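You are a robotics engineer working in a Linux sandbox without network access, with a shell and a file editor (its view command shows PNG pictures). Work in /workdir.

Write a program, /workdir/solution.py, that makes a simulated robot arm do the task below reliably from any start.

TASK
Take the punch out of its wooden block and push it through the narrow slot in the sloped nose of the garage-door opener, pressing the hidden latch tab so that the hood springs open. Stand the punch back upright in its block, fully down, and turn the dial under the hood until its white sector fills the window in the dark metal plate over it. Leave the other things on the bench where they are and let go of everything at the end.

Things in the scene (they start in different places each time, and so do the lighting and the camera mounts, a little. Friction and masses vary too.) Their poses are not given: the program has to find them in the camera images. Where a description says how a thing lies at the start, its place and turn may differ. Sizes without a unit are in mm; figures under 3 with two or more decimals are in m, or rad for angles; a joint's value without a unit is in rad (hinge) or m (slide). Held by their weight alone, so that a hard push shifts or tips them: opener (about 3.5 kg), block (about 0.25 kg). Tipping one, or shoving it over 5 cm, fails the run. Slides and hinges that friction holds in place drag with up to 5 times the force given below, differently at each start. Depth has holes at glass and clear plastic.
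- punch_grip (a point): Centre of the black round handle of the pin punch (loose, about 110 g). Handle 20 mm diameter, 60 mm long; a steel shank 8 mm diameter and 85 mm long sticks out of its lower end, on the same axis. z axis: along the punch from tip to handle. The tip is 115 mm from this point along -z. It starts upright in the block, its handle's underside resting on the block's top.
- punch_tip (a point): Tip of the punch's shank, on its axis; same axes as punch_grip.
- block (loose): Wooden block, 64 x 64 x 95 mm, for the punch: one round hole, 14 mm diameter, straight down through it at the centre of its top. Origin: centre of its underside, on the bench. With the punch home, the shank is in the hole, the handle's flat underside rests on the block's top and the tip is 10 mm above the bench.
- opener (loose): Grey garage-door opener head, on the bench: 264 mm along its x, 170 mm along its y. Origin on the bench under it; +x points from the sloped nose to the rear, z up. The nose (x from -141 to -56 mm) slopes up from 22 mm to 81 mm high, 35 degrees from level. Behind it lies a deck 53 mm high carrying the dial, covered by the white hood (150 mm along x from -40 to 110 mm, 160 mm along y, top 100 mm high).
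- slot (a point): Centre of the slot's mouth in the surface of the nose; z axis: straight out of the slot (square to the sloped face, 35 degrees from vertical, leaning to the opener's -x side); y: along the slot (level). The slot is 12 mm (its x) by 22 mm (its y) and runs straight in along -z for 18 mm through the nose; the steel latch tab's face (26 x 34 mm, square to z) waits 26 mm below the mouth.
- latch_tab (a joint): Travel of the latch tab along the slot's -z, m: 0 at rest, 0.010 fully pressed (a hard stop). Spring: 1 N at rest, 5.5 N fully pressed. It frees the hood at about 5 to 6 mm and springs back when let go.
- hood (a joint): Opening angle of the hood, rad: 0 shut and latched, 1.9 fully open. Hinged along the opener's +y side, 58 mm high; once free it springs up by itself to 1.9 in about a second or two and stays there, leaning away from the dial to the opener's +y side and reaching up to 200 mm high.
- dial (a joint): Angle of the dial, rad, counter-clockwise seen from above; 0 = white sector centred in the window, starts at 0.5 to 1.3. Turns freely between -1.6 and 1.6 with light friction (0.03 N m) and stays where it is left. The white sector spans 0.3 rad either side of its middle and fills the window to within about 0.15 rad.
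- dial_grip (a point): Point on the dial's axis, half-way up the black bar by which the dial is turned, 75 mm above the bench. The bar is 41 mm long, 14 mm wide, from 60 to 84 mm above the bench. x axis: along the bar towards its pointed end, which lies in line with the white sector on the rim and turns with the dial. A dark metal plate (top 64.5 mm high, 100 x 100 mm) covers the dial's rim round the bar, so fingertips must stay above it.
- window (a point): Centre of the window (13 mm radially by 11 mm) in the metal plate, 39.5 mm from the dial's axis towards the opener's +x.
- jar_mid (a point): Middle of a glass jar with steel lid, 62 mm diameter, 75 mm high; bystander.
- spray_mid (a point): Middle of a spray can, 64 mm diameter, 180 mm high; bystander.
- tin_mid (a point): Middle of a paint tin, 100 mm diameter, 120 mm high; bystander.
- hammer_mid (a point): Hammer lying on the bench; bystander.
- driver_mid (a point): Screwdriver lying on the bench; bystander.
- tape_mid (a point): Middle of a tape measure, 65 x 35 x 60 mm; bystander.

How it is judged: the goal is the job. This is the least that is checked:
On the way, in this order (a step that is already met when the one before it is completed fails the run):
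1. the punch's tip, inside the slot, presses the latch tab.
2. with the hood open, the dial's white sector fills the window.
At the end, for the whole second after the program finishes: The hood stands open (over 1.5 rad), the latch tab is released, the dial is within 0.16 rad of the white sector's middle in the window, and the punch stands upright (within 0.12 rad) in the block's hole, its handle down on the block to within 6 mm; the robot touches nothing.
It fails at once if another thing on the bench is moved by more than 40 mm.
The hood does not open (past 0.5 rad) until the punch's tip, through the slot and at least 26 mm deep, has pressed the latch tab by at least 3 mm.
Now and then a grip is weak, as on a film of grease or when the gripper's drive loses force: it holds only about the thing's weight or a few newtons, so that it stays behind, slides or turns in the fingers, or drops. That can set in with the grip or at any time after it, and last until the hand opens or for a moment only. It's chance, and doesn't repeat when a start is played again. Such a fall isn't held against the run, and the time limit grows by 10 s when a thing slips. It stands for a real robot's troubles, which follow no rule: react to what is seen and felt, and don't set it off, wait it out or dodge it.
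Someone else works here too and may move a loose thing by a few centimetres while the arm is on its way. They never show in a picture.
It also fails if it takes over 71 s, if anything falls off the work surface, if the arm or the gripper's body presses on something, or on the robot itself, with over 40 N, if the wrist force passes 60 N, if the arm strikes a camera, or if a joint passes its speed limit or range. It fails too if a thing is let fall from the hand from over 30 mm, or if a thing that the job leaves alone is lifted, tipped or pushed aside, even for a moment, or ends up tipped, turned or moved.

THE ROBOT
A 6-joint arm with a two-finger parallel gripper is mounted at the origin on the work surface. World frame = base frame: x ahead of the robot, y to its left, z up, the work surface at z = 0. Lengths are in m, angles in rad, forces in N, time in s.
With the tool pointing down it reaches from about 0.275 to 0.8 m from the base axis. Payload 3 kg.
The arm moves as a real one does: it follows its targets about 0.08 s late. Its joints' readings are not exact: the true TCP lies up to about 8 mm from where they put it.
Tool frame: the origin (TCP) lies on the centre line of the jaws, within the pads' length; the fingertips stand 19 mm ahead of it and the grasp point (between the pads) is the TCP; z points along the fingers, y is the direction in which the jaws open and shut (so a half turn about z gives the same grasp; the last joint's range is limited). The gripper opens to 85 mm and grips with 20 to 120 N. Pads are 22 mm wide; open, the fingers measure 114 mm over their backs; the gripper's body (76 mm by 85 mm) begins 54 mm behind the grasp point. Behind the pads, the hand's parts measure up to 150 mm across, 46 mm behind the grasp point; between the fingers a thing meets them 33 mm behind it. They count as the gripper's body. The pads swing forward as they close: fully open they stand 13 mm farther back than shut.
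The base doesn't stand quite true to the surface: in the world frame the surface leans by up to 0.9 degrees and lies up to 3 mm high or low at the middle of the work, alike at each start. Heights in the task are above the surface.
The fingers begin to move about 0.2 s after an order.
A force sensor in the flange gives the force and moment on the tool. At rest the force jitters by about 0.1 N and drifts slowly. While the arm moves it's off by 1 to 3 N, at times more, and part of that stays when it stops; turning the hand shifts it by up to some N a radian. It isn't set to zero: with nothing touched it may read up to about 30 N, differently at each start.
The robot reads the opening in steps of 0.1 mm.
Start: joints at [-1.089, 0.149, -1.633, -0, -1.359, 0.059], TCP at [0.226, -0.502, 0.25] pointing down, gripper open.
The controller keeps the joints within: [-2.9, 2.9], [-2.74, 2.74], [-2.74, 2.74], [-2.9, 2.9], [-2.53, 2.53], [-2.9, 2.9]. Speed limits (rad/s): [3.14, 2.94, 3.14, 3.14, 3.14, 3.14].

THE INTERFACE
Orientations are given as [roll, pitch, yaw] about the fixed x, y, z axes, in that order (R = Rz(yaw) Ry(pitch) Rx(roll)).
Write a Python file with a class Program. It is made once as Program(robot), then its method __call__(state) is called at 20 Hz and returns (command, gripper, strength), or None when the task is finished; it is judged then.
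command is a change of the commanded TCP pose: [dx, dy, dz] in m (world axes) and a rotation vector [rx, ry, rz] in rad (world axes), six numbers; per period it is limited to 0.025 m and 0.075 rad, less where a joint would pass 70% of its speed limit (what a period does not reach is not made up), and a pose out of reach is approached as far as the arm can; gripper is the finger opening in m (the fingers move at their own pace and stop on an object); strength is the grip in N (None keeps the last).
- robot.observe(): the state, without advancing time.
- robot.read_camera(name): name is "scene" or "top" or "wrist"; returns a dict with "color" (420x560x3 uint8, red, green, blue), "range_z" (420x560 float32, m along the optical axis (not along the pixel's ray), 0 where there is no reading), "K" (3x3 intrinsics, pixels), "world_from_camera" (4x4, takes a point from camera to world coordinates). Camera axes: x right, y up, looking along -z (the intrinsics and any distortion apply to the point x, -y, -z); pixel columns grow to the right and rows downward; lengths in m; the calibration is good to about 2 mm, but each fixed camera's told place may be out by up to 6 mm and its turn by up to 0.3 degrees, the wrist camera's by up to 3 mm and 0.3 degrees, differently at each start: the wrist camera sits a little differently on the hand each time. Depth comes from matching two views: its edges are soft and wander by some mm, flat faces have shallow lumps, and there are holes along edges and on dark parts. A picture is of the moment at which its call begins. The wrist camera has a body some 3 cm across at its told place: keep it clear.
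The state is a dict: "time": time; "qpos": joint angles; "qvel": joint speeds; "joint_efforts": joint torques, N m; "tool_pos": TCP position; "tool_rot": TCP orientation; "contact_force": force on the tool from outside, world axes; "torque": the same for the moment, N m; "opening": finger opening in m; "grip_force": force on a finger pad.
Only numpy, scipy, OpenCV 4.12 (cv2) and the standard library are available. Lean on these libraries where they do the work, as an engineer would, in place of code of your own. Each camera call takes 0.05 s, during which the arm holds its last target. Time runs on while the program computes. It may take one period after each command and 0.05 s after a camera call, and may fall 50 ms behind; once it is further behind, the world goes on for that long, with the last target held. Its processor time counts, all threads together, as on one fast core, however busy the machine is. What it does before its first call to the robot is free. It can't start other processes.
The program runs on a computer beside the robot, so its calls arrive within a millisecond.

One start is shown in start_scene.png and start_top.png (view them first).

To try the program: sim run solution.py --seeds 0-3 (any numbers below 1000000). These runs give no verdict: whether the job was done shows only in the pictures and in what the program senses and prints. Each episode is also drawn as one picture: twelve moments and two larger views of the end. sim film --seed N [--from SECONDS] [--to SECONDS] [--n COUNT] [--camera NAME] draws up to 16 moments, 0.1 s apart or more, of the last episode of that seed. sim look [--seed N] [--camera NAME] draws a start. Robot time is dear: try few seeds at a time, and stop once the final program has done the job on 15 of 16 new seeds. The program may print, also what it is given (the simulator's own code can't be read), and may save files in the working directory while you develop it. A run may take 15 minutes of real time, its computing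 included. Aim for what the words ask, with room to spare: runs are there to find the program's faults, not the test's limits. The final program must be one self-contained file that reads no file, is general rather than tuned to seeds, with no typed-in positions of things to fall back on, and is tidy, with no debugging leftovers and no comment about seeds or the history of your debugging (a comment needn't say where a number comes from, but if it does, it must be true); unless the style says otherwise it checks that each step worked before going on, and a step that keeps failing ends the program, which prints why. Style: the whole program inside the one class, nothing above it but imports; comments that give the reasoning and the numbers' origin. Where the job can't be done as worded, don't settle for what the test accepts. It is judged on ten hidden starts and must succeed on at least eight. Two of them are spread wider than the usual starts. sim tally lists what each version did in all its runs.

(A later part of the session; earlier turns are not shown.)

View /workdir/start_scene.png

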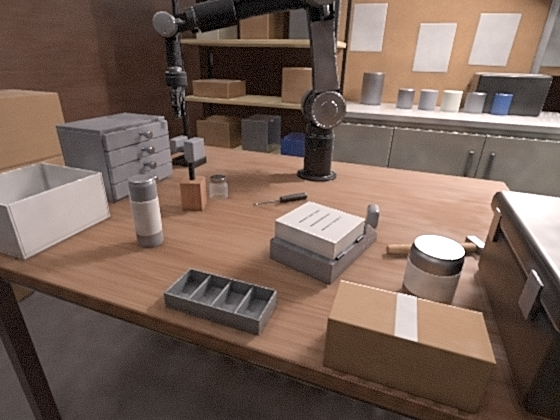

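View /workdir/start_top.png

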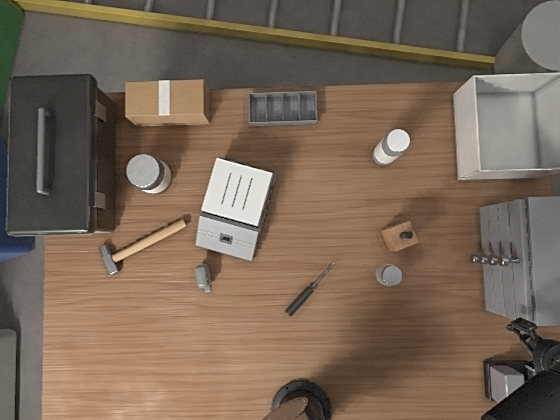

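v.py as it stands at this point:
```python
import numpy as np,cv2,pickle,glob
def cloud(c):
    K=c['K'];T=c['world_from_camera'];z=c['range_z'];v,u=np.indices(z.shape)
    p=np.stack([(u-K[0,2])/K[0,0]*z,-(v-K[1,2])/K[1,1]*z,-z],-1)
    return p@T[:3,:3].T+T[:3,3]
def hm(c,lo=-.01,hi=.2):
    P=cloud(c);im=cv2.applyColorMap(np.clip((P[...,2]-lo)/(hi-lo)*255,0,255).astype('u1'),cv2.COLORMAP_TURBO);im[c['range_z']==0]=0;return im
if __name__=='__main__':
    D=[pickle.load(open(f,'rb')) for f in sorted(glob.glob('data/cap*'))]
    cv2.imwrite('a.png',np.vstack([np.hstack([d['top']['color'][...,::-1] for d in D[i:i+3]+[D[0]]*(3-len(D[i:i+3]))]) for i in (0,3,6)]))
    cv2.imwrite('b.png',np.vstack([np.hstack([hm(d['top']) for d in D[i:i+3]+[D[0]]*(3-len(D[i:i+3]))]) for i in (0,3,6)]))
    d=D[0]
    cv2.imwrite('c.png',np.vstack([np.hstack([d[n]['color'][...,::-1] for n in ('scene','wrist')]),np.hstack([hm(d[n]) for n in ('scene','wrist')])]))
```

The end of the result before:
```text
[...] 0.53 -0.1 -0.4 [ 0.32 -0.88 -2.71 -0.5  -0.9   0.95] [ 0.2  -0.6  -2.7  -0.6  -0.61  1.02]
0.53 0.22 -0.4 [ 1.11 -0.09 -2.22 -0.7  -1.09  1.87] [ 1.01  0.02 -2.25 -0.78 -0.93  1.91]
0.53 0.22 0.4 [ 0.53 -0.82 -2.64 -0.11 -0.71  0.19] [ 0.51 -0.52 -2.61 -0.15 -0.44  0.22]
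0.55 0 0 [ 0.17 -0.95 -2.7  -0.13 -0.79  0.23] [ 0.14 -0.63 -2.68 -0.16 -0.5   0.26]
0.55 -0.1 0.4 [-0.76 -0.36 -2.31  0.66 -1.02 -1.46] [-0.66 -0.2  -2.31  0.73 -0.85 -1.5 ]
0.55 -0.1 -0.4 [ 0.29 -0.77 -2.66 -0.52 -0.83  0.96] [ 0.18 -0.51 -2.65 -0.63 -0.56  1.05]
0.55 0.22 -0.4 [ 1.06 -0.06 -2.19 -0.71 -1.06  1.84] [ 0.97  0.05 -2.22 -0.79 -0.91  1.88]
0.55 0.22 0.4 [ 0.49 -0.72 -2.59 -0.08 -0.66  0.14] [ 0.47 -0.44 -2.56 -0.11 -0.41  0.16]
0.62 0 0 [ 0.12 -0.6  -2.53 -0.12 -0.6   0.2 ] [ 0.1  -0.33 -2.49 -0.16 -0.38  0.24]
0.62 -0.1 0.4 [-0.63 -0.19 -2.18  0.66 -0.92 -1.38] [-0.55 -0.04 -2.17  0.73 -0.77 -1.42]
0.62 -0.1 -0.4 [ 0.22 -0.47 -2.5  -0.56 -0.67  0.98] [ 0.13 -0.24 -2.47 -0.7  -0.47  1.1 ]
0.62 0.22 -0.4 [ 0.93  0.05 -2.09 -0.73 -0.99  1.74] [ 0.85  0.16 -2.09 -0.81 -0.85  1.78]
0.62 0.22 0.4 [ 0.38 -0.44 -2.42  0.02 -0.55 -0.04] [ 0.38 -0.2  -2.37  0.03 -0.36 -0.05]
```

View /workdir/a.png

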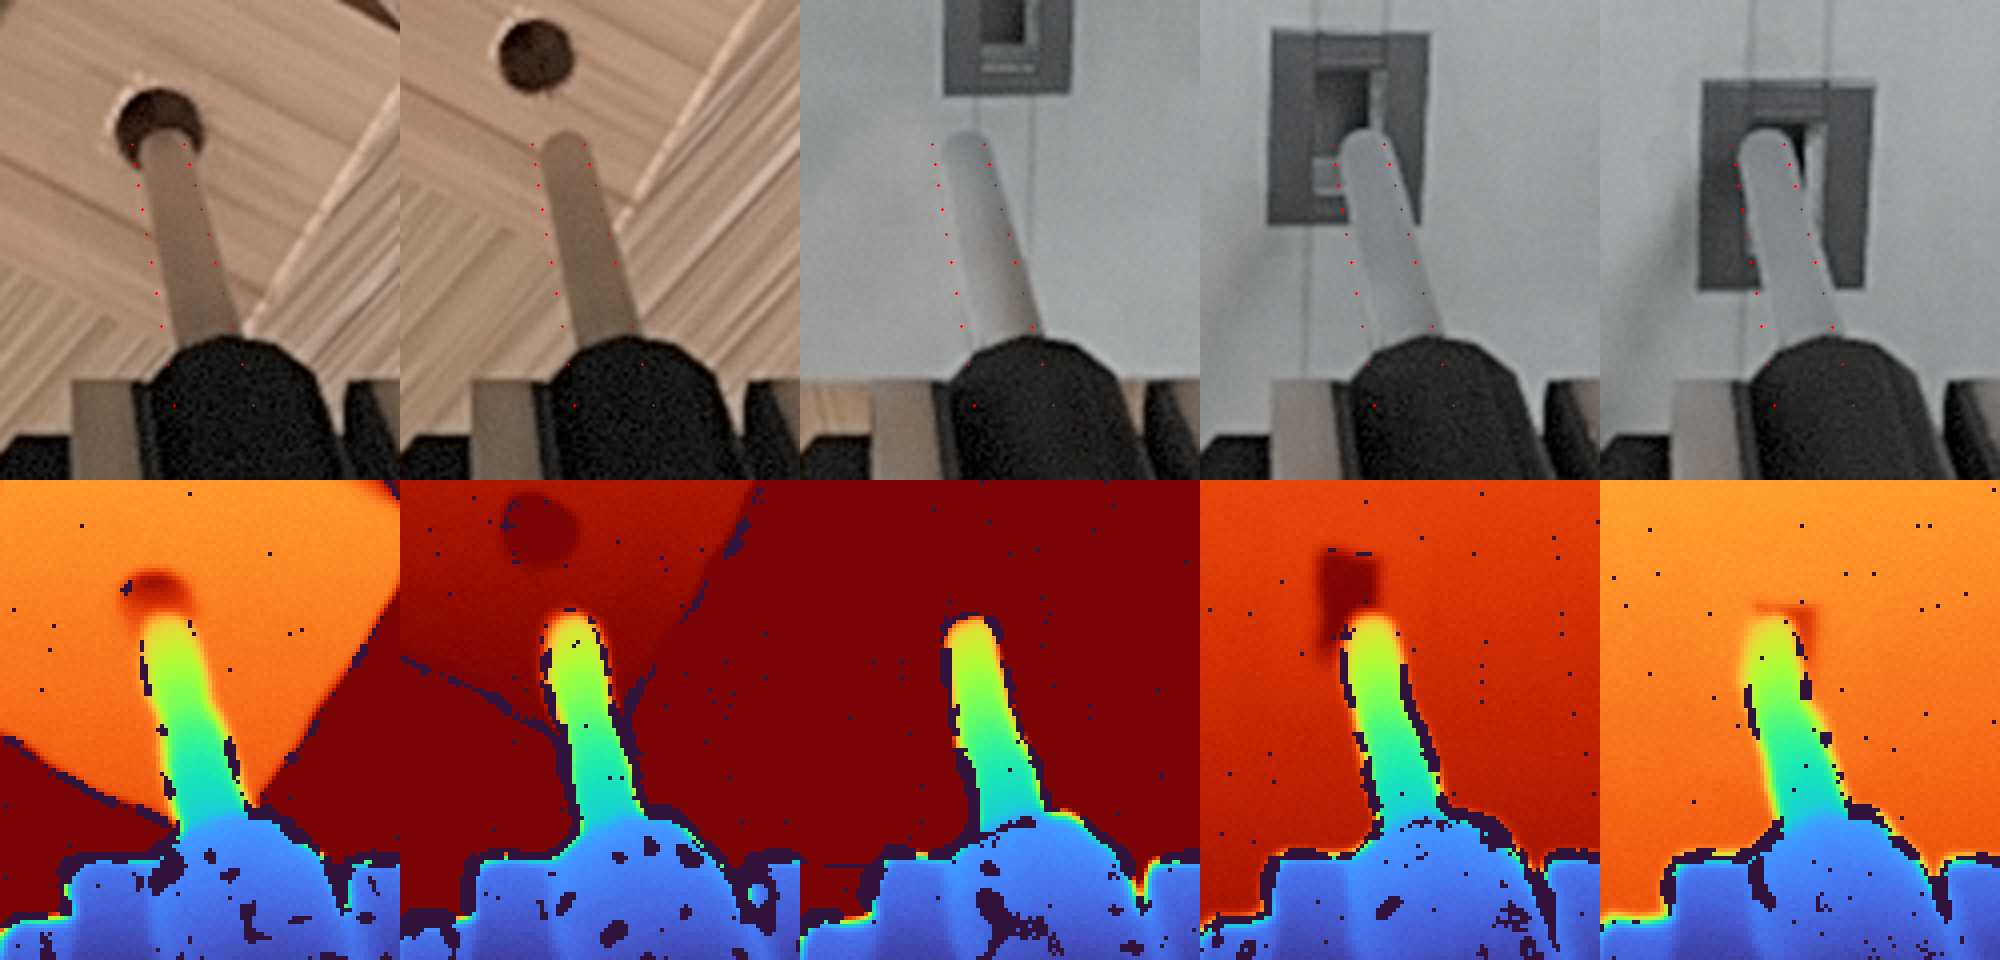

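```bash
cd /workdir; cat > an2.py <<'E'
import numpy as np,pickle,glob,cv2
from scipy.spatial.transform import Rotation as Rot
from v import *
np.set_printoptions(precision=2,suppress=True,linewidth=170)
def proj(c,P):
    T=c['world_from_camera'];q=(P-T[:3,3])@T[:3,:3];K=c['K']
    return np.stack([K[0,2]+K[0,0]*q[...,0]/-q[...,2],K[1,2]-K[1,1]*q[...,1]/-q[...,2]],-1)
ims=[]
for f in sorted(glob.glob('data/cap*')):
    d=pickle.load(open(f,'rb'));c=d['wrist'];st=d['st'];R=Rot.from_euler('xyz',st['tool_rot']).as_matrix();P=((cloud(c)-st['tool_pos'])@R)[c['range_z']>0]*1000
    q=P[(abs(P[:,0])<6)&(P[:,2]>-22)&(P[:,2]<-2)&(abs(abs(P[:,1])-42.7)<6)]
    l,r=q[q[:,1]<0,1],q[q[:,1]>0,1];y=(np.median(l)+np.median(r))/2
    ay=abs(P[:,1]-y)
    q=P[(ay>44.5)&(ay<49)&(P[:,2]>-22)&(P[:,2]<-2)&(abs(P[:,0]-11)<6)]
    q2=P[(ay>44.5)&(ay<49)&(P[:,2]>-22)&(P[:,2]<15)&(abs(P[:,0]-np.median(q[:,0]))<1)]
    print(len(l),len(r),np.array([np.median(l),np.median(r),y]),'x',len(q),np.percentile(q[:,0],[25,50,75]),'z',np.percentile(q2[:,2],[90,98]))
    im=np.zeros((500,900,3),'u1');q=P[(P[:,2]<20)&(P[:,2]>-25)]
    for p in q: cv2.circle(im,(int(450+p[1]*6),int(120-p[0]*6)),0,(255,255,255));cv2.circle(im,(int(450+p[1]*6),int(340-p[2]*6)),0,(0,255,255))
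    ims.append(im)
log,pics=pickle.load(open(sorted(glob.glob('data/ex1*'))[0],'rb'))
c=pics['s1'][0];P=cloud(c);Ro=Rot.from_euler('z',-.3078)*Rot.from_euler('y',-np.radians(35));M=Ro.as_matrix();sl=np.r_[.6264,.0923,0.007]+Rot.from_euler('z',-.3078).apply([-.0985,0,.0515])
L=(P-sl)@M;m=(c['range_z']>0)&(abs(L[...,0])<.035)&(abs(L[...,1])<.07)&(abs(L[...,2])<.008)
for t in(.003,.0015,.0015):
    o=P[m].mean(0);n=np.linalg.svd(P[m]-o,full_matrices=False)[2][2];n*=np.sign(n[2]);m&=abs((P-o)@n)<t
print(n,np.degrees(np.arccos(n[2])),np.arctan2(-n[1],-n[0]));sl-=n*((sl-o)@n);y=np.cross(n,M[:,0]);y=np.cross([0,0,1],-n);y/=np.linalg.norm(y);x=np.cross(y,n);print(sl*1000)
g=np.arange(-500,500)*.0002;G=sl+g[None,:,None]*y+g[:,None,None]*x;u=proj(c,G).astype('f4');im=cv2.remap(c['color'][...,::-1],u,None,cv2.INTER_LINEAR)
cv2.imwrite('a.png',np.hstack([np.vstack(ims[:2]),im]))
E
python3 an2.py
```

View /workdir/a.png

```text
502 1057 [-41.92  43.77   0.93] x 988 [9.33 9.62 9.91] z [-2.86 -0.21]
469 1091 [-41.84  43.12   0.64] x 837 [12.15 12.39 12.61] z [-4.69 -2.02]
468 949 [-41.22  44.49   1.63] x 954 [10.13 10.38 10.62] z [-3.83 -0.67]
518 1152 [-44.12  41.48  -1.32] x 957 [10.31 10.58 10.85] z [-2.67 -0.01]
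450 1019 [-41.33  44.15   1.41] x 944 [11.78 12.06 12.33] z [-4.78 -2.29]
459 1172 [-42.1   43.09   0.49] x 832 [12.53 12.8  13.06] z [-1.65  1.4 ]
425 1001 [-41.53  43.89   1.18] x 924 [13.62 13.88 14.21] z [-2.    1.53]
516 1027 [-43.11  42.42  -0.35] x 893 [11.54 11.85 12.16] z [-3.52 -0.57]
[-0.56  0.16  0.81] 35.693017153599904 -0.2864761469775773
[534.36 121.6   55.84]
```

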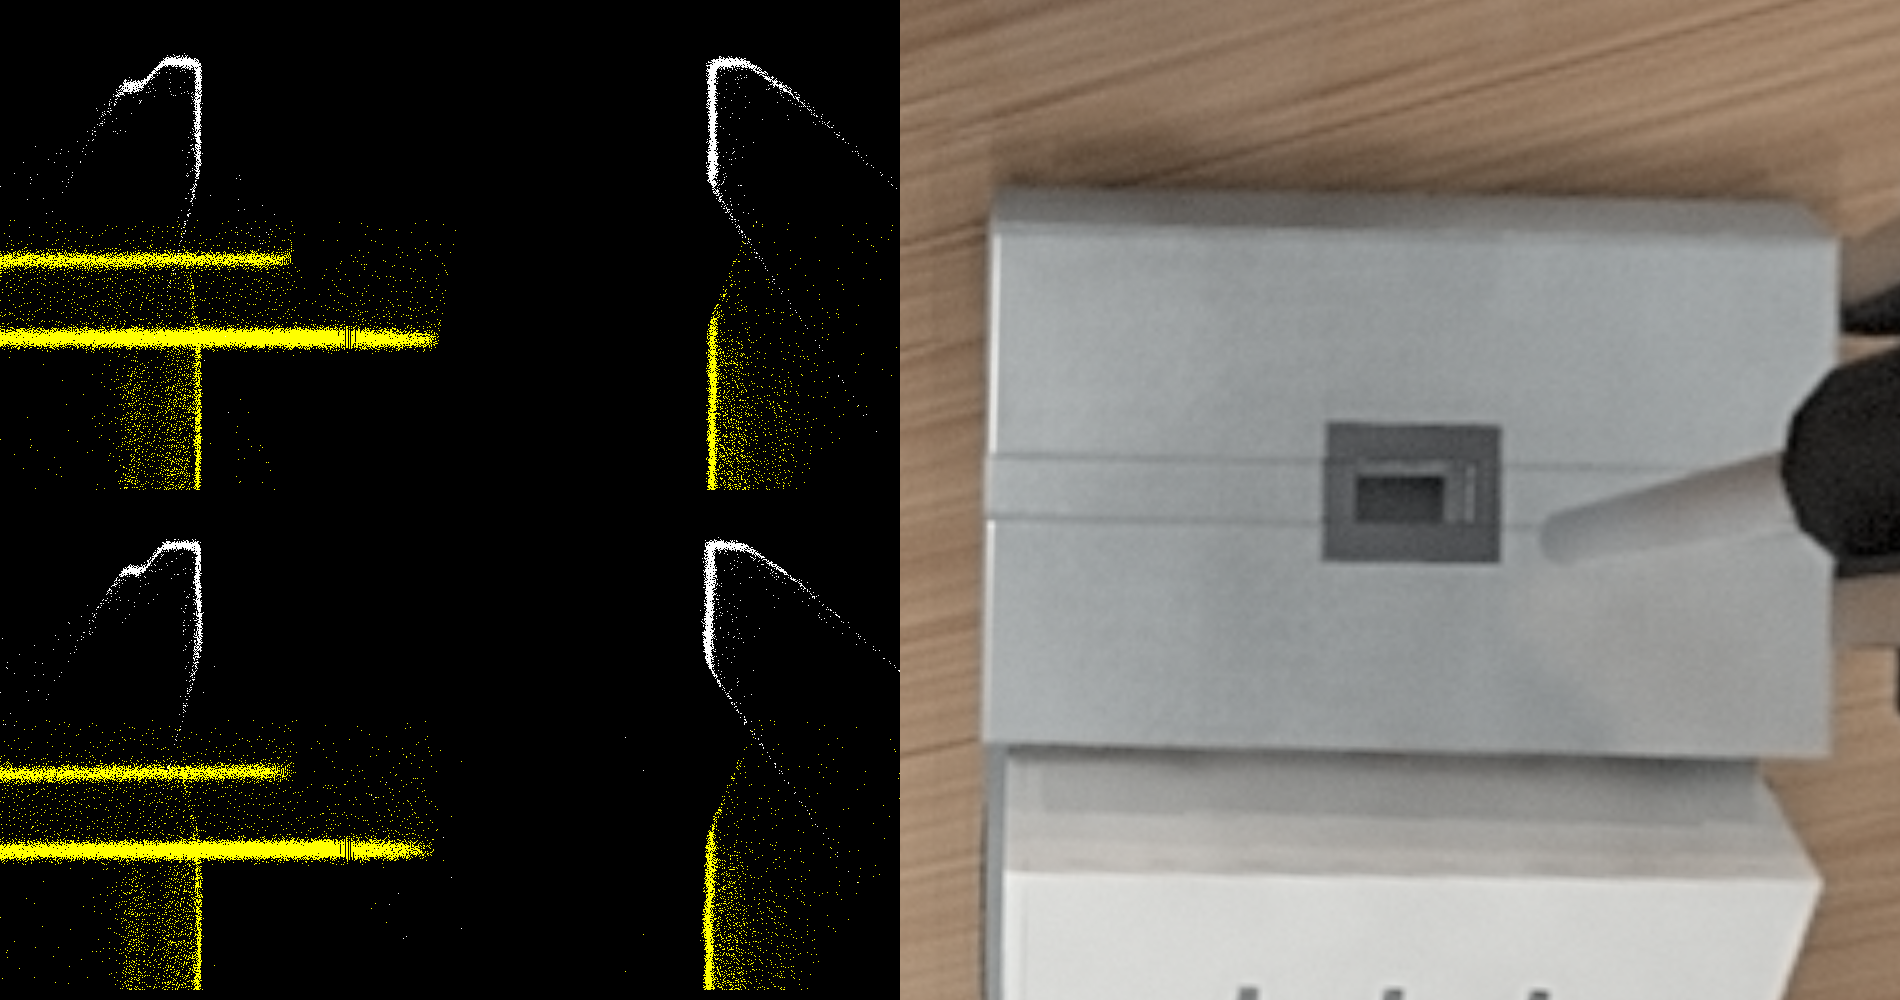

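```bash
cd /workdir; cat > solution.py <<'E'
import cv2
import numpy as np
from scipy.optimize import least_squares
from scipy.spatial import cKDTree
from scipy.spatial.transform import Rotation


class Program:
    """Open the hood with the punch, stand the punch back in its block, and set the dial.

    The top camera only says roughly where things are. Every fine move is aimed from a wrist
    picture taken just before it, with the punch's tip and its target in the same picture, so the
    errors of the joint readings and of the camera's mount cancel, and a thing that was moved or
    has slipped is seen where it now is.

    The job is a generator that yields one command per period. Units are m, rad, N and s. A pose
    is a position and a 3x3 rotation matrix. Sizes come from the task sheet unless noted.
    """

    class Setback(Exception):
        """A step did not work; the job goes on from whatever state things are now in."""

    PERIOD = 0.05
    UP = np.array([0.0, 0.0, 1.0])
    MAX_SETBACKS = 8

    # Each joint's axis and the link that follows it, fitted to logged joint angles and TCP poses.
    AXES = np.array([[0, 0, 1], [0, 1, 0], [0, -1, 0], [0, 0, 1], [0, -1, 0], [0, 0, 1]], float)
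    LINKS = np.array([[0, 0.0181, 0.283], [0, 0, 0.3768], [0, 0, 0.5043],
                      [0, -0.0504, 0], [0, 0, 0], [0, 0, 0.2996]])
    RANGE = np.array([2.9, 2.74, 2.74, 2.9, 2.53, 2.9])

    HANDLE_RADIUS, HANDLE_LENGTH = 0.010, 0.060
    SHANK_RADIUS, SHANK_LENGTH = 0.004, 0.085
    BLOCK_HEIGHT = 0.095
    NOSE_SLOPE = np.radians(35)
    # With the punch in line with the fingers, the hand would lean 35 degrees at the slot, which
    # folds the elbow to its limit when the opener is near. Holding the punch at a slant towards
    # the camera leaves 15 degrees of lean, and shows the camera more of the shank.
    SLANT = np.radians(20)
    DARK = 62   # grey level under which a pixel counts as black plastic

    def __init__(self, robot):
        self.robot = robot
        self.state = None
        self.jaws, self.strength = 0.085, 80.0
        self.camera_shift = np.zeros(3)   # correction of the wrist camera's place, tool frame
        self.held = None                  # (tip, direction handle to tip) in the tool frame
        self.loose_at = None              # where the punch left the hand, if not in its block
        self.hood_open = False
        self.job = self.run()

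    def __call__(self, state):
        self.state = state
        command = next(self.job, None)
        return None if command is None else (command, self.jaws, self.strength)

    def say(self, text):
        print(f"{self.state['time']:5.1f} s  {text}")

    # ------------------------------------------------------------------ the job

    def run(self):
        self.aim = self.sent = self.pose()
        self.trail = [self.aim] * 2
        self.trim = np.zeros(6)
        try:
            self.calibrate_wrist_camera()
            self.survey()
            yield from self.persist(self.work_with_punch)
            yield from self.persist(self.set_dial)
            self.say("done")
        except self.Setback as why:
            self.say(f"giving up: {why}")

    def persist(self, step):
        """Repeat a step until it works, or pass its last setback on."""
        for tries_left in reversed(range(self.MAX_SETBACKS)):
            try:
                return (yield from step())
            except self.Setback as why:
                if not tries_left:
                    raise
                self.say(f"setback: {why}")

    def work_with_punch(self):
        """Go on from the present state until the hood is open and the punch is home."""
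        while True:
            if self.loose_at is not None:
                yield from self.pick_up_fallen_punch()
            elif self.held is None:
                yield from self.take_from_block()
            if self.grip_is_good and not self.hood_open:
                yield from self.press_latch()
            # A punch that sits badly in the hand goes back too, to be gripped afresh.
            yield from self.stand_in_block()
            if self.hood_open:
                return

    def take_from_block(self):
        self.jaws = 0.055
        self.strength = 80.0
        # Gripping 3 mm above the handle's middle keeps the slanted pads clear of the block,
        # and the handle's top 6 mm clear of the palm.
        rise = 0.033
        hold = (0.0 + (self.SHANK_LENGTH + rise) * self.slanted(self.SLANT), self.slanted(self.SLANT))
        R = self.best_turn_at_block(hold)
        yield from self.travel(self.hole + 0.125 * self.UP, R)
        top = self.find_standing_punch(self.look())
        R = self.best_turn_at_block(hold)
        # Stop with the fingertips just over the handle for a last look.
        for _ in range(3):
            yield from self.move(top + 0.03 * self.up, R, speed=0.2)
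            yield from self.settle(0.001)
            last, top = top, self.find_standing_punch(self.look())
            if np.linalg.norm(top - last) < 0.006:
                break
        grip = top - (self.HANDLE_LENGTH - rise) * self.up
        if not (yield from self.move(grip, R, speed=0.1, trim=True, max_force=10)):
            yield from self.move(grip + 0.08 * self.up, R)
            raise self.Setback("the fingers met something on the way down to the handle")
        yield from self.settle(0.0007)
        yield from self.grasp(hold, self.up)
        yield from self.move(grip + 0.08 * self.up, R, speed=0.12)
        yield from self.move(grip + 0.135 * self.up, R, speed=0.2)
        self.grip_is_good = True
        self.measure_held_punch(self.look())
        self.say("punch taken")

    def grasp(self, hold, way_out):
        self.jaws = 0.0
        for _ in range(30):
            before = self.state["opening"]
            yield from self.wait(1)
            if self.state["opening"] < 0.024 and abs(self.state["opening"] - before) < 0.0002:
                break
        if not 0.014 < self.state["opening"] < 0.024:
            yield from self.release()
            yield from self.move(self.aim[0] + 0.08 * way_out, self.aim[1])
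            raise self.Setback("the fingers did not close on the handle")
        self.held = hold

    def release(self, opening=0.05):
        self.held = None
        self.jaws = opening
        for _ in range(20):
            yield from self.wait(1)
            if self.state["opening"] > opening - 0.008:
                break

    def press_latch(self):
        def hand_turn():
            # The pads' normal lies along the slot, and the camera is on the hood's side.
            return self.turn_for(self.held[1], -self.nose[:, 2], self.nose[:, 0])

        R = hand_turn()
        yield from self.travel(self.slot + 0.055 * self.nose[:, 2] - R @ self.held[0], R)
        yield from self.line_up(self.find_slot, hand_turn, need_good_grip=True)
        if not self.grip_is_good:
            return
        out = self.nose[:, 2]
        mouth, R = self.slot - self.aim[1] @ self.held[0], self.aim[1]
        # The tab lies 26 mm in, frees the hood at 32 mm and stops at 36 mm with 5.5 N. Pushing
        # on past that makes up for a punch that slides back in the fingers.
        entered = yield from self.move(mouth - 0.008 * out, R, speed=0.03, trim=True, max_force=6)
        if entered:
            for depth in (0.034, 0.038, 0.044):
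                free = yield from self.move(mouth - depth * out, R, speed=0.03, max_force=12)
                yield from self.wait(7)
                self.hood_open = self.hood_has_lifted(self.look())
                if self.hood_open or not free:
                    break
        yield from self.move(mouth + 0.045 * out, R, speed=0.1)
        picture = self.look()
        self.hood_open = self.hood_has_lifted(picture)
        if self.hood_open:
            self.add_open_hood_to_obstacles()
            self.say("hood open")
        self.measure_held_punch(picture)
        if not self.hood_open:
            raise self.Setback("the hood stayed shut" if entered else "the tip missed the slot")

    def line_up(self, find_target, hand_turn, need_good_grip=False):
        """Bring the tip to 12 mm over a hole, on its axis, and check that in a picture."""
        for looks in range(5):
            picture = self.look()
            self.measure_held_punch(picture)
            if need_good_grip and not self.grip_is_good:
                return
            mouth, out = find_target(picture)
            p, R = self.pose()
            offset = p + R @ self.held[0] - mouth
            height = offset @ out
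            miss = np.linalg.norm(offset - height * out)
            R = hand_turn()
            # A long way sideways is covered at a safe height first.
            height = 0.035 if miss > 0.02 else 0.012
            yield from self.move(mouth + height * out - R @ self.held[0], R, speed=0.1, trim=True)
            yield from self.settle(0.0004)
            if looks and miss < 0.002:
                return
        raise self.Setback("the tip would not line up with its hole")

    def stand_in_block(self):
        R = self.best_turn_at_block(self.held)
        yield from self.travel(self.hole + 0.05 * self.UP - R @ self.held[0], R)
        yield from self.line_up(self.find_hole, lambda: self.best_turn_at_block(self.held))
        R = self.aim[1]
        mouth = self.hole - R @ self.held[0]
        seated = mouth - self.SHANK_LENGTH * self.up
        free = yield from self.move(mouth - 0.008 * self.up, R, speed=0.035, trim=True, max_force=5)
        if free:
            free = yield from self.move(seated + 0.005 * self.up, R, speed=0.08, trim=True, max_force=7)
        if free:
            yield from self.move(seated - 0.004 * self.up, R, speed=0.015, max_force=4)
        # Stopped within 15 mm of home, the shank is deep in the hole and it is safe to let go.
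        if (self.pose()[0] - seated) @ self.up > 0.015:
            yield from self.move(mouth + 0.04 * self.up, R, speed=0.1)
            raise self.Setback("the punch would not go down into the block")
        yield from self.release()
        yield from self.move(self.aim[0] + 0.085 * self.up, R, speed=0.2)
        self.find_standing_punch(self.look())
        self.say("punch home")

    def pick_up_fallen_punch(self):
        raise self.Setback("todo")
        yield

    def set_dial(self):
        yaw = np.arctan2(self.nose[1, 0], self.nose[0, 0])
        c = self.slot + 0.135 * np.array([np.cos(yaw), np.sin(yaw), 0])
        c[2] = 0.22
        yield from self.travel(c, self.pointing_down(yaw))
        self.look()
        c[2] = 0.14
        yield from self.move(c, self.pointing_down(yaw))
        self.look()

    # ------------------------------------------------------------------ geometry and planning

    @staticmethod
    def unit(v):
        return v / np.linalg.norm(v)

    @staticmethod
    def turn(rotation_vector):
        return cv2.Rodrigues(np.asarray(rotation_vector, float))[0]

    @staticmethod
    def turn_between(start, end):
        return Rotation.from_matrix(end @ start.T).as_rotvec()

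    @staticmethod
    def level(yaw):
        return np.array([np.cos(yaw), np.sin(yaw), 0.0])

    @staticmethod
    def slanted(angle):
        """Direction in the tool frame, turned from the fingers towards the camera's side."""
        return np.array([np.sin(angle), 0.0, np.cos(angle)])

    def frame(self, z, x_hint):
        y = self.unit(np.cross(z, x_hint))
        return np.column_stack([np.cross(y, z), y, z])

    def pointing_down(self, yaw):
        return self.frame(-self.up, self.level(yaw))

    def turn_for(self, in_hand, in_world, camera_side):
        """Hand rotation that points a direction of its xz plane along a world direction."""
        return self.frame(in_world, camera_side) @ self.frame(in_hand, np.cross([0, 1, 0], in_hand)).T

    def forward(self, q):
        """TCP pose and Jacobian for joint angles q."""
        p, R, pivots, axes = np.zeros(3), np.eye(3), [], []
        for axis, link, angle in zip(self.AXES, self.LINKS, q):
            pivots.append(p)
            axes.append(R @ axis)
            R = R @ self.turn(axis * angle)
            p = p + R @ link
        jacobian = np.hstack([np.cross(axes, p - np.array(pivots)), axes]).T
        return p, R * [-1, -1, 1], jacobian

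    def inverse(self, p, R):
        """Joint angles, elbow up, for a pose; None if it is out of reach or close to a limit."""
        bearing = np.arctan2(p[1], p[0])
        q = np.array([bearing, 0.2, -1.7, 0.0, -1.2, bearing - np.arctan2(R[1, 0], R[0, 0])])
        for _ in range(20):
            at, turned, jacobian = self.forward(q)
            error = np.r_[p - at, cv2.Rodrigues(R @ turned.T)[0].ravel()]
            if np.linalg.norm(error) < 1e-4:
                q = (q + np.pi) % (2 * np.pi) - np.pi
                # A straight elbow (joint 3) or wrist (joint 5) is singular.
                usable = np.all(np.abs(q) < self.RANGE - 0.06) and q[2] < -0.35 and q[4] < -0.2
                return q if usable else None
            step = np.linalg.solve(jacobian.T @ jacobian + 1e-5 * np.eye(6), jacobian.T @ error)
            q = q + step / max(1.0, np.abs(step).max() / 0.5)
        return None

    def hand_spheres(self, fingers=True):
        """Rows of x, y, z, radius in the tool frame that cover the hand and what it holds."""
        spheres = [[0, 0.05, -0.046, 0.025], [0, -0.05, -0.046, 0.025], [0, 0, -0.09, 0.05],
                   [0, 0, -0.15, 0.05], [0, 0, -0.22, 0.055], [0, 0, -0.30, 0.08],
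                   [0.075, -0.017, -0.124, 0.025]]   # the last is the camera, at its told place
        if fingers:
            side = max(self.jaws, 0.02) / 2 + 0.006
            spheres += [[0, s * side, z, 0.012] for s in (-1, 1) for z in (0.005, -0.02)]
            if self.held is not None:
                spheres += [[*(self.held[0] - s * self.held[1]), 0.008] for s in (0, 0.03, 0.06)]
        return np.array(spheres)

    def clearance(self, p, R, spheres):
        centres = p + spheres[:, :3] @ R.T
        distances = self.obstacles.query(centres, distance_upper_bound=0.15)[0]
        return np.min(distances - spheres[:, 3])

    def best_turn_at_block(self, hold):
        """The punch is round, so the hand may face any way about it: pick a way with room."""
        tip, direction = hold
        seated_tip = self.hole - self.SHANK_LENGTH * self.up
        spheres = self.hand_spheres(fingers=False)
        now = self.aim[1][:, 1]
        facing = np.arctan2(now[0], -now[1])
        near = np.linalg.norm((self.aim[0] - self.hole)[:2]) < 0.13
        usual = facing if near else np.arctan2(self.hole[1], self.hole[0])
        best, best_score = None, -np.inf
        for swing in sorted(np.radians(np.arange(-180, 180, 20)), key=abs):
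            R = self.turn_for(direction, -self.up, self.level(usual + swing))
            p = seated_tip - R @ tip
            # Room beyond 40 mm earns nothing; a radian of swing costs as much as 10 mm of room.
            score = min(self.clearance(p, R, spheres), 0.04) - 0.01 * abs(swing)
            if score > best_score and all(self.inverse(p + h * self.up, R) is not None for h in (0, 0.14)):
                best, best_score = R, score
        if best is None:
            raise self.Setback("the block is out of reach")
        return best

    # ------------------------------------------------------------------ motion

    def pose(self):
        return np.array(self.state["tool_pos"]), Rotation.from_euler("xyz", self.state["tool_rot"]).as_matrix()

    def step(self, p, R, trim=False):
        """Spend one period aiming at a pose.

        Joint friction leaves the arm up to 3 mm off its target, more than the slot allows. With
        trim, the error against the aim of two periods ago (the arm's lag) is integrated out.
        """
        if trim:
            at, turned = self.pose()
            error = np.r_[self.trail[0][0] - at, self.turn_between(turned, self.trail[0][1])]
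            self.trim = np.clip(self.trim + 0.2 * error, *np.outer([-1, 1], [0.006] * 3 + [0.02] * 3))
        self.aim = (p, R)
        self.trail = [self.trail[1], self.aim]
        shift = p + self.trim[:3] - self.sent[0]
        swing = self.turn_between(self.sent[1], self.turn(self.trim[3:]) @ R)
        scale = max(1.0, np.linalg.norm(shift) / 0.025, np.linalg.norm(swing) / 0.075)
        self.sent = (self.sent[0] + shift / scale, self.turn(swing / scale) @ self.sent[1])
        yield np.r_[shift, swing] / scale
        if self.held is not None and self.state["opening"] < 0.012:
            self.lose_punch("the punch slipped out of the fingers")

    def lose_punch(self, why):
        p, R = self.pose()
        self.loose_at = p + R @ self.held[0] / 2
        self.held = None
        raise self.Setback(why)

    def wait(self, periods):
        for _ in range(periods):
            yield from self.step(*self.aim)

    def settle(self, tolerance):
        """Hold the aim until the arm rests on it, for at most a second."""
        good = 0
        for _ in range(20):
            yield from self.step(*self.aim, trim=True)
            p, R = self.pose()
            point = np.zeros(3) if self.held is None else self.held[0]
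            error = np.linalg.norm(p + R @ point - self.aim[0] - self.aim[1] @ point)
            good = good + 1 if error < tolerance else 0
            if good == 2:
                return

    def profile(self, duration, ramp):
        """Progress from 0 to 1, per period: the steady move of this duration with eased ends."""
        steady = np.ones(max(1, int(np.ceil(duration / self.PERIOD))))
        speeds = np.convolve(steady, np.hanning(round(ramp / self.PERIOD) + 2)[1:-1])
        return np.cumsum(speeds) / speeds.sum()

    def move(self, p, R, speed=0.15, trim=False, max_force=None):
        """Move in a straight line. Stop and return False if the force grows by max_force.

        The force sensor has no fixed zero, so the force at the start of the move serves as one.
        """
        p0, R0 = self.aim
        swing = self.turn_between(R0, R)
        duration = max(np.linalg.norm(p - p0) / speed, np.linalg.norm(swing) / 0.9)
        zero = np.array(self.state["contact_force"])
        progress = self.profile(duration, 0.15 if speed < 0.05 else 0.35)
        for s in np.r_[progress, [1.0] * (2 if max_force else 0)]:
            yield from self.step(p0 + s * (p - p0), self.turn(s * swing) @ R0, trim)
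            if max_force and np.linalg.norm(self.state["contact_force"] - zero) > max_force:
                # The aim runs ahead of the arm; taking it back to the arm ends the push.
                self.trail = [self.pose()] * 2
                yield from self.step(*self.pose())
                return False
        return True

    def travel(self, p, R):
        """Go far: straight in joint space, so no limit is met, arched over what is in the way."""
        start, goal = np.array(self.state["qpos"]), self.inverse(p, R)
        if goal is None:
            raise self.Setback("a pose is out of reach")
        spheres = self.hand_spheres()
        fractions = np.linspace(0, 1, 13)
        way = [self.forward(start + s * (goal - start))[:2] for s in fractions]
        room = min(0.03, self.clearance(*way[0], spheres), self.clearance(*way[-1], spheres))

        def arch(s):
            return np.sin(np.pi * s) * self.UP

        for height in np.arange(0, 0.16, 0.025):
            if all(self.clearance(at + height * arch(s), turned, spheres) >= room
                   for s, (at, turned) in zip(fractions[1:-1], way[1:-1])):
                break
        lengths = np.linalg.norm(np.diff([at + height * arch(s) for s, (at, _) in zip(fractions, way)], axis=0), axis=1)
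        swings = [np.linalg.norm(self.turn_between(a[1], b[1])) for a, b in zip(way, way[1:])]
        # Speeds stay under what a period may ask for (0.5 m/s, 1.5 rad/s, 70% of a joint's limit).
        duration = max(12 * max(lengths) / 0.38, 12 * max(swings) / 1.2, np.abs(goal - start).max() / 1.4)
        for s in self.profile(duration, 0.6):
            self.trim *= 0.9
            at, turned, _ = self.forward(start + s * (goal - start))
            yield from self.step(at + height * arch(s), turned)
        yield from self.wait(3)

    # ------------------------------------------------------------------ seeing

    def look(self, camera="wrist"):
        """A picture with its grey levels and the world point of each pixel (NaN without depth)."""
        p, R = self.pose()
        picture = dict(self.robot.read_camera(camera), hand=(p, R))
        K, T = picture["K"], np.array(picture["world_from_camera"])
        if camera == "wrist":
            T[:3, 3] += R @ self.camera_shift
        depth = np.where(picture["range_z"] > 0, picture["range_z"], np.float32(np.nan))
        v, u = np.indices(depth.shape, dtype=np.float32)
        local = cv2.merge([(u - np.float32(K[0, 2])) / np.float32(K[0, 0]) * depth,
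                           (np.float32(K[1, 2]) - v) / np.float32(K[1, 1]) * depth, -depth])
        picture.update(world_from_camera=T, points=cv2.transform(local, T[:3]),
                       grey=cv2.cvtColor(picture["color"], cv2.COLOR_RGB2GRAY).astype(np.float32))
        return picture

    @staticmethod
    def in_frame(points, origin, axes):
        """An image of points, expressed in another frame."""
        return cv2.transform(np.ascontiguousarray(points), np.column_stack([axes.T, -axes.T @ origin]))

    @staticmethod
    def sample(picture, image, points):
        """Values of an image where a 2D array of world points appears in it."""
        K, T = picture["K"], picture["world_from_camera"]
        x, y, z = np.moveaxis((points - T[:3, 3]) @ T[:3, :3], -1, 0)
        u, v = K[0, 2] - K[0, 0] * x / z, K[1, 2] + K[1, 1] * y / z
        return cv2.remap(image, u.astype(np.float32), v.astype(np.float32), cv2.INTER_LINEAR,
                         borderMode=cv2.BORDER_REPLICATE)

    @staticmethod
    def grid(origin, axes, half_width, cell):
        steps = np.arange(-round(half_width / cell), round(half_width / cell) + 1) * cell
        return origin + steps[:, None, None] * axes[:, 0] + steps[None, :, None] * axes[:, 1]

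    def fit_plane(self, points, normal, bands, what):
        """Point and normal of the best-filled plane that faces about the given way."""
        if len(points) < 100:
            raise self.Setback(f"{what} is not in view")
        counts, edges = np.histogram(points @ normal, bins=max(1, int(np.ptp(points @ normal) / 0.004)))
        centre = normal * edges[counts.argmax():][:2].mean()
        for band in bands:
            near = points[np.abs((points - centre) @ normal) < band].astype(float)
            centre = near.mean(axis=0)
            fitted = np.linalg.eigh(np.cov(near.T))[1][:, 0]
            normal = fitted * np.sign(fitted @ normal)
        return centre, normal

    def fit_bench(self, picture):
        points = picture["points"][::5, ::5].reshape(-1, 3)
        return self.fit_plane(points[np.abs(points[:, 2]) < 0.03], self.UP, (0.012, 0.006, 0.004), "the bench")

    @staticmethod
    def blobs(mask, least):
        """Index arrays of the connected patches of a mask that have at least so many pixels."""
        cleaned = cv2.medianBlur(mask.astype(np.uint8), 3)
        count, labels, stats, _ = cv2.connectedComponentsWithStats(cleaned)
        for label in range(1, count):
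            if stats[label, cv2.CC_STAT_AREA] >= least:
                yield np.nonzero((labels == label) & mask)

    @staticmethod
    def outline(points):
        """Centre, sorted side lengths and turn of the smallest rectangle round points, from above."""
        centre, sides, degrees = cv2.minAreaRect(points[:, :2].astype(np.float32) * 1000)
        return np.array(centre) / 1000, np.sort(sides) / 1000, np.radians(degrees)

    def calibrate_wrist_camera(self):
        """The open pads show how far the camera sits from its told place, across the fingers."""
        picture = self.look()
        x, y, z = cv2.split(self.in_frame(picture["points"], *picture["hand"]))
        half = self.state["opening"] / 2
        pads = (z > -0.022) & (z < -0.002)
        faces = [y[pads & (np.abs(x) < 0.006) & (np.abs(y - side * half) < 0.006)] for side in (-1, 1)]
        if min(map(len, faces)) > 50:
            middle = np.mean([np.median(face) for face in faces])
            flanks = pads & (np.abs(np.abs(y - middle) - half - 0.004) < 0.002) & (np.abs(x - 0.011) < 0.006)
            if flanks.sum() > 50:
                self.camera_shift = np.array([0.011 - np.median(x[flanks]), -middle, 0.0])

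    def survey(self):
        """From the top camera: the slot and the block, roughly, and everything to keep clear of."""
        picture = self.look("top")
        origin, self.up = self.fit_bench(picture)
        points = picture["points"]
        # This camera's depth is off by several mm, so heights are taken from the bench as it sees it.
        points[..., 2] = self.in_frame(points, origin, self.frame(self.up, [1, 0, 0]))[..., 2]
        height = points[..., 2]
        saturation = cv2.cvtColor(picture["color"], cv2.COLOR_RGB2HSV)[..., 1]
        coarse = points[::2, ::2].reshape(-1, 3)
        coarse = coarse[coarse[:, 2] > -0.02]
        openers, blocks = [], []
        for blob in self.blobs((height > 0.084) & (height < 0.112), 100):
            centre, sides, angle = self.outline(points[blob])
            if 0.135 < sides[0] and sides[1] < 0.2:
                # The hood is nearly square: the side with the nose's slope tells which way it faces.
                for yaw in angle + np.arange(4) * np.pi / 2:
                    ahead = self.level(yaw)
                    base = np.r_[centre, 0] - 0.035 * ahead
                    x, y, z = ((coarse - base) @ self.frame(self.UP, ahead)).T
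                    nose = (x > -0.13) & (x < -0.065) & (np.abs(y) < 0.07)
                    if nose.any():
                        misfit = np.mean(np.abs(z[nose] - 0.022 - (x[nose] + 0.141) * np.tan(self.NOSE_SLOPE)))
                        openers.append((misfit, base, ahead))
            elif 0.045 < sides[0] and sides[1] < 0.09 and np.median(saturation[blob]) > 55:
                # Wood is the only coloured thing of this size and height.
                blocks.append((np.abs(sides - 0.064).sum(), centre))
        if not blocks or not openers:
            raise self.Setback("the top camera does not show both the opener and the block")
        _, base, ahead = min(openers, key=lambda found: found[0])
        out = np.cos(self.NOSE_SLOPE) * self.UP - np.sin(self.NOSE_SLOPE) * ahead
        self.nose = self.frame(out, ahead)
        self.slot = base - 0.0985 * ahead + 0.0515 * self.UP   # the middle of the nose
        self.hole = np.r_[min(blocks, key=lambda found: found[0])[1], self.BLOCK_HEIGHT]

        # Obstacles are columns of points on a 10 mm grid, less the arm and the punch.
        hand = self.aim[0][:2]
        along = np.clip(coarse[:, :2] @ hand / (hand @ hand), 0, 1)
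        arm = (np.linalg.norm(coarse[:, :2] - along[:, None] * hand, axis=1) < 0.13) & (coarse[:, 2] > 0.05)
        punch = (np.linalg.norm((coarse - self.hole)[:, :2], axis=1) < 0.045) & (coarse[:, 2] > 0.1)
        tops = coarse[(coarse[:, 2] > 0.012) & (coarse[:, 2] < 0.3) & ~arm & ~punch]
        cells = np.round(tops / 0.01).astype(int) + [200, 200, 0]
        heights = np.zeros((400, 400), int)
        np.maximum.at(heights, tuple(np.clip(cells[:, :2], 0, 399).T), cells[:, 2])
        raised = np.argwhere(heights)
        column, layer = np.nonzero(np.arange(1, 31) <= heights[tuple(raised.T)][:, None])
        self.obstacles = cKDTree(np.column_stack([raised[column] - 200, layer + 1]) * 0.01, balanced_tree=False)

    def add_open_hood_to_obstacles(self):
        axes = self.frame(self.UP, self.nose[:, 0])
        # Measured from the slot: the hood's length, from its hinge side outward, up to 200 mm high.
        hood = np.mgrid[0.06:0.21:0.015, 0.09:0.18:0.015, 0.0:0.16:0.015].reshape(3, -1).T
        self.obstacles = cKDTree(np.vstack([self.obstacles.data, self.slot + hood @ axes.T]), balanced_tree=False)

    def find_mark(self, picture, origin, axes, reach, dark, light, what):
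        """Place of a dark mark on a plane, within reach of origin.

        dark and light say, for offsets x and y in the plane, where the mark and its surround
        are. Pixels hidden by the punch or the fingers count for neither. A coarse search is
        followed by a fine one.
        """
        above = self.in_frame(picture["points"], origin, axes)[..., 2] > 0.004
        seen = 1 - cv2.dilate(above.astype(np.float32), np.ones((5, 5)))
        for cell, reach in ((0.001, reach), (0.0002, 0.002)):
            plane = self.grid(origin, axes, reach + 0.022, cell)
            grey, weight = (self.sample(picture, image, plane) for image in (picture["grey"], seen))
            x, y, _ = cv2.split(self.grid(np.zeros(3), np.eye(3), 0.022, cell))
            means = []
            for shape in (dark, light):
                kernel = shape(x, y).astype(np.float32)
                shown = cv2.matchTemplate(weight, kernel, cv2.TM_CCORR)
                total = cv2.matchTemplate(grey * weight, kernel, cv2.TM_CCORR)
                means.append(np.where(shown > 0.35 * kernel.sum(), total / np.maximum(shown, 1), np.nan))
            contrast = np.nan_to_num(1 - means[0] / np.maximum(means[1], 1))
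            row, column = np.unravel_index(contrast.argmax(), contrast.shape)
            origin = plane[row + len(x) // 2, column + len(x) // 2]
        if contrast.max() < 0.15:
            raise self.Setback(f"{what} is not in view")
        return origin

    def find_slot(self, picture):
        """Update and return the slot's mouth and its outward axis."""
        points = picture["points"][::4, ::4]
        normals = np.cross(points[2:, 1:-1] - points[:-2, 1:-1], points[1:-1, 2:] - points[1:-1, :-2])
        points = points[1:-1, 1:-1]
        facing = normals @ self.nose[:, 2] > np.cos(0.35) * np.linalg.norm(normals, axis=2)
        near = np.linalg.norm(points - self.slot, axis=2) < 0.12
        centre, out = self.fit_plane(points[facing & near], self.nose[:, 2], (0.008, 0.003, 0.0015), "the nose")
        self.nose = self.frame(out, self.up)
        # If the opener was moved, it slid along the bench: the slot is as high as it was.
        ahead = self.frame(self.up, -out)[:, 0]
        guess = self.slot + ahead * ((centre - self.slot) @ out) / (ahead @ out)

        def inside(x, y, margin):
            # The slot is centred in a dark frame, which measures 27.5 x 35 mm in wrist pictures.
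            return (np.abs(x) < 0.01375 + margin) & (np.abs(y) < 0.0175 + margin)

        self.slot = self.find_mark(picture, guess, self.nose, 0.06,
                                   lambda x, y: inside(x, y, 0) & ~inside(x, y, -0.003),
                                   lambda x, y: inside(x, y, 0.003) & ~inside(x, y, 0), "the slot")
        return self.slot, out

    def hood_has_lifted(self, picture):
        """Whether the hood's front part, 100 mm high when shut, has given way to the deck."""
        x, y, z = cv2.split(self.in_frame(picture["points"], self.slot, self.frame(self.up, self.nose[:, 0])))
        heights = z[(x > 0.065) & (x < 0.11) & (np.abs(y) < 0.06)] + 0.0515
        return len(heights) > 100 and np.mean(heights < 0.09) > 0.6

    def find_block(self, picture):
        """Middle of the block's top, from its outline, and the height of each pixel above that."""
        origin, self.up = self.fit_bench(picture)
        points = picture["points"]
        height = self.in_frame(points, origin, self.frame(self.up, [1, 0, 0]))[..., 2] - self.BLOCK_HEIGHT
        saturation = cv2.cvtColor(picture["color"], cv2.COLOR_RGB2HSV)[..., 1]
        found = []
        for blob in self.blobs((np.abs(height) < 0.003) & (saturation > 40), 500):
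            centre, sides, _ = self.outline(points[blob])
            if 0.04 < sides[0] and sides[1] < 0.085:
                found.append(np.r_[centre, np.median(points[blob][:, 2])])
        if not found:
            raise self.Setback("the block is not in view")
        self.hole = min(found, key=lambda centre: np.linalg.norm(centre - self.hole))

    def find_hole(self, picture):
        """Update and return the mouth of the block's hole and its outward axis."""
        self.find_block(picture)
        self.hole = self.find_mark(picture, self.hole, self.frame(self.up, [1, 0, 0]), 0.012,
                                   lambda x, y: np.abs(np.hypot(x, y) - 0.0055) < 0.0015,
                                   lambda x, y: np.abs(np.hypot(x, y) - 0.0085) < 0.0015, "the block's hole")
        return self.hole, self.up

    def find_standing_punch(self, picture):
        """Middle of the handle's top, provided that the punch stands fully down in the block."""
        self.find_block(picture)
        x, y, z = cv2.split(self.in_frame(picture["points"], self.hole, self.frame(self.up, [1, 0, 0])))
        cap = (np.hypot(x, y) < 0.02) & (np.abs(z - self.HANDLE_LENGTH) < 0.005)
        if cap.sum() > 100:
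            cap &= np.abs(z - np.median(z[cap])) < 0.0015
        if cap.sum() < 100:
            self.loose_at = self.hole
            raise self.Setback("the punch is not standing in the block")
        return picture["points"][cap].mean(axis=0, dtype=float)

    def measure_held_punch(self, picture):
        """Update where the punch sits in the hand. Between flat pads it can only slide and swing."""
        p, R = picture["hand"]
        points = self.in_frame(picture["points"], p, R)
        points = points[(np.abs(points[..., 1]) < 0.004) & (np.hypot(points[..., 0], points[..., 2]) < 0.15)]
        x, y, z = points.T.astype(float)

        # Vote for the line of the shank's near side, then fit handle and shank together.
        best = (0, 0.0, 0.0)
        for angle in np.radians(np.arange(-24, 80, 1.5)):
            along, across = x * np.sin(angle) + z * np.cos(angle), x * np.cos(angle) - z * np.sin(angle)
            votes, edges = np.histogram(across[along > 0.045], bins=25, range=(-0.021, 0.029))
            best = max(best, (votes.max(), angle, edges[votes.argmax()] + 0.001 - self.SHANK_RADIUS))
        votes, angle, offset = best
        if votes < 40:
            self.lose_punch("the punch is not seen in the hand")

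        def coordinates(angle, offset):
            return x * np.sin(angle) + z * np.cos(angle), x * np.cos(angle) - z * np.sin(angle) - offset

        # The handle ends where, along its near side, black gives way to something brighter.
        direction, normal = self.slanted(angle), self.slanted(angle + np.pi / 2)
        steps = np.arange(-0.005, 0.075, 0.0005)
        side = (offset + self.HANDLE_RADIUS) * normal + steps[:, None] * direction
        grey = self.sample(picture, picture["grey"], (p + side @ R.T)[None])[0]
        shoulder = steps[np.argmax(np.cumsum(self.DARK - np.minimum(grey, 2 * self.DARK)))]

        along, across = coordinates(angle, offset)
        radius = np.where(along < shoulder, self.HANDLE_RADIUS, self.SHANK_RADIUS)
        used = ((np.abs(np.hypot(across, y) - radius) < 0.003) & (across > 0) & (np.abs(along - shoulder) > 0.006)
                & (along > shoulder - 0.04) & (along < shoulder + self.SHANK_LENGTH - 0.008))
        fit = least_squares(lambda v: (np.hypot(coordinates(v[0], v[1])[1], y - v[2]) - radius)[used],
                            [angle, offset, 0.0], loss="cauchy", f_scale=0.0005, x_scale=[10, 1, 1], max_nfev=15)
        angle, offset, sideways = fit.x
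        direction, normal = self.slanted(angle), self.slanted(angle + np.pi / 2)
        tip = offset * normal + (shoulder + self.SHANK_LENGTH) * direction + [0, sideways, 0]
        if np.linalg.norm(tip - self.held[0]) > 0.008:
            self.say("the punch has shifted in the fingers")
            self.grip_is_good = False
        self.held = (tip, direction)
E
cat > devtail.py <<'E'


import pickle as _pk, time as _tm, sys as _sys, traceback as _tb
np.set_printoptions(precision=1,suppress=True,linewidth=170)
_Base=Program
class Program(_Base):
    FAULT=None
    def __init__(s,robot):
        s.log=[];s.pics=[];s.id=int(_tm.time()*1000)%10**9;s.cpu=0
        super().__init__(robot)
    def __call__(s,st):
        t=_tm.process_time()
        try: r=super().__call__(st)
        except Exception:
            _tb.print_exc();r=None
        s.cpu=max(s.cpu,_tm.process_time()-t)
        g=s.job;names=[]
        while g is not None and getattr(g,'gi_frame',None): names.append(g.gi_code.co_name);g=g.gi_yieldfrom
        s.log.append(dict(st,aim=s.aim,trim=s.trim.copy(),names=names,held=s.held))
        if r is not None and s.FAULT: r=s.FAULT(r,names)
        if r is None or st['time']>68 and not getattr(s,'dumped',0):
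            s.dumped=1
            print('id',s.id,'maxcpu',round(s.cpu,3),'shift',s.camera_shift*1e3)
            _pk.dump((s.log,s.pics),open('data/run_%d.pkl'%s.id,'wb'))
        return r
    def look(s,camera='wrist'):
        p=super().look(camera)
        s.pics.append(dict({k:p[k] for k in('color','range_z','K','world_from_camera','hand')},t=s.state['time'],who=_sys._getframe(1).f_code.co_name,vars={k:getattr(s,k,None) for k in('slot','nose','hole','up','held','dial','loose_at')}))
        return p
    def measure_held_punch(s,p):
        super().measure_held_punch(p);s.say(f"   #{len(s.pics)-1} held {s.held[0]*1e3} {np.degrees(np.arctan2(s.held[1][0],s.held[1][2])):.1f}")
    def _rel(s,m,o):
        p,R=s.pose();return (p+R@s.held[0]-m)@s.frame(o,[1,0,0])*1e3
    def find_slot(s,p):
        r=super().find_slot(p);s.say(f"   slot {r[0]*1e3} rel {s._rel(*r)}");return r
    def find_hole(s,p):
        r=super().find_hole(p);s.say(f"   hole {r[0]*1e3} rel {s._rel(*r)}");return r
    def find_standing_punch(s,p):
        r=super().find_standing_punch(p);s.say(f"   #{len(s.pics)-1} top {r*1e3} rel {(r-s.hole)*1e3}");return r
E
cat > go.sh <<'E'
#!/bin/bash
cd /workdir; cat solution.py devtail.py $2 > dev.py; sim run dev.py --seeds $1
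E
chmod +x go.sh; ./go.sh 0
```

```text
seed 0: ran (59.3 s)
  peaks (forces smoothed over 0.04 s; joint_speed as a share of its limit): {'wrist_N': 30.84, 'joint_speed': 0.33}
  printed:
      2.1 s     #2 top [ 563.3 -160.7  162.2] rel [ 1.3 -0.  59.6]
      2.8 s     #3 top [ 563.4 -160.7  162.3] rel [ 1.6 -0.3 59.7]
      7.0 s     #4 held [ 37.7  -0.  113.4] 19.9
      7.0 s  punch taken
      8.7 s     #5 held [ 37.3  -0.1 113. ] 19.7
      8.7 s     slot [533.8 122.9  55.8] rel [-0.2 -0.9 53.8]
     10.4 s     #6 held [ 37.3  -0.2 113. ] 19.8
     10.4 s     slot [534.  122.8  56.1] rel [-2.2  1.4 12.9]
     11.8 s     #7 held [ 37.5  -0.1 113. ] 19.8
     11.8 s     slot [534.  122.8  56.1] rel [ 1.4  1.9 13.3]
     13.2 s     #8 held [ 37.7  -0.3 113.5] 19.9
     13.2 s     slot [533.9 122.6  56.1] rel [ 4.3  0.2 12.7]
     14.7 s     #9 held [ 37.8  -0.4 114.5] 19.7
     14.7 s     slot [533.8 122.9  55.9] rel [ 0.8 -2.1 10.4]
     16.1 s  setback: the tip would not line up with its hole
     16.9 s     #10 held [ 37.3  -0.5 113.1] 19.7
     16.9 s     slot [533.8 122.9  55.7] rel [ 2.7 -1.1 57.5]
     18.7 s     #11 held [ 37.8  -0.3 114.5] 19.7
     18.7 s     slot [533.9 122.8  56.1] rel [-2.4  1.4 11.5]
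     20.1 s     #12 held [ 37.4  -0.3 113. ] 19.8
     20.1 s     slot [533.7 122.7  55.9] rel [ 3.3  1.1 15.2]
     21.5 s     #13 held [ 37.3  -0.3 113. ] 19.8
     21.5 s     slot [533.9 122.8  56.1] rel [ 3.9 -0.8 13.2]
     22.9 s     #14 held [ 37.5  -0.3 113. ] 19.9
     22.9 s     slot [533.8 122.9  55.9] rel [ 2.5 -0.3 11.9]
     24.3 s  setback: the tip would not line up with its hole
     25.1 s     #15 held [ 37.4  -0.1 113. ] 19.8
     25.1 s     slot [533.7 122.9  55.7] rel [ 2.4 -0.7 56.4]
     26.9 s     #16 held [ 37.5  -0.4 113. ] 19.9
     26.9 s     slot [533.9 122.4  56.1] rel [-2.2  2.2 13.1]
     28.4 s     #17 held [ 37.8  -0.4 113.4] 19.9
     28.4 s     slot [533.8 122.5  56.1] rel [ 0.4  1.4 12.9]
     31.1 s     #18 held [ 37.3  -0.3 113. ] 19.7
     31.1 s  setback: the tip missed the slot
     31.9 s     #19 held [ 37.4  -0.2 113. ] 19.8
     31.9 s     slot [538.2 120.4  55.7] rel [-2.5  1.1 57.6]
     33.8 s     #20 held [ 37.5  -0.2 113. ] 19.9
     33.8 s     slot [538.5 120.3  56.1] rel [-1.7  0.4 12.9]
     38.6 s  hood open
     38.6 s     #22 held [ 37.4  -0.1 113. ] 19.8
     40.4 s     #23 held [ 37.8   0.  113.9] 19.8
     40.4 s     hole [ 561.9 -160.4  102.4] rel [ 0.4  0.6 50. ]
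     42.1 s     #24 held [ 37.6  -0.4 113.5] 19.8
     42.1 s     hole [ 561.9 -160.2  102.4] rel [ 1.7  2.1 15.6]
     43.5 s     #25 held [ 38.1  -0.1 113.8] 20.0
     43.5 s     hole [ 561.7 -160.2  102.4] rel [ 2.3  2.  14.1]
     45.0 s     #26 held [ 37.9  -0.3 113.9] 19.8
     45.0 s     hole [ 561.9 -160.5  102.4] rel [ 0.1 -2.4 13.7]
     46.4 s     #27 held [ 37.4  -0.3 113.5] 19.7
     46.4 s     hole [ 561.9 -160.6  102.4] rel [ 0.1 -2.7 11.9]
     47.8 s  setback: the tip would not line up with its hole
     48.6 s     #28 held [ 37.5  -0.2 113.5] 19.7
     48.6 s     hole [ 561.9 -160.3  102.3] rel [ 0.5 -3.6 50.5]
     50.4 s     #29 held [ 37.6  -0.  113.5] 19.8
     50.4 s     hole [ 561.9 -160.5  102.4] rel [ 1.  -1.1 15.3]
     55.5 s     #30 top [ 563.8 -161.7  162.2] rel [ 2.  -1.4 59.6]
     55.5 s  punch home
     58.0 s  done
    id 217346132 maxcpu 0.208 shift [ 0.7 -1.7  0. ]
seed 0 drawn, picture: /workdir/pics/film_11_0.png
1 run
```

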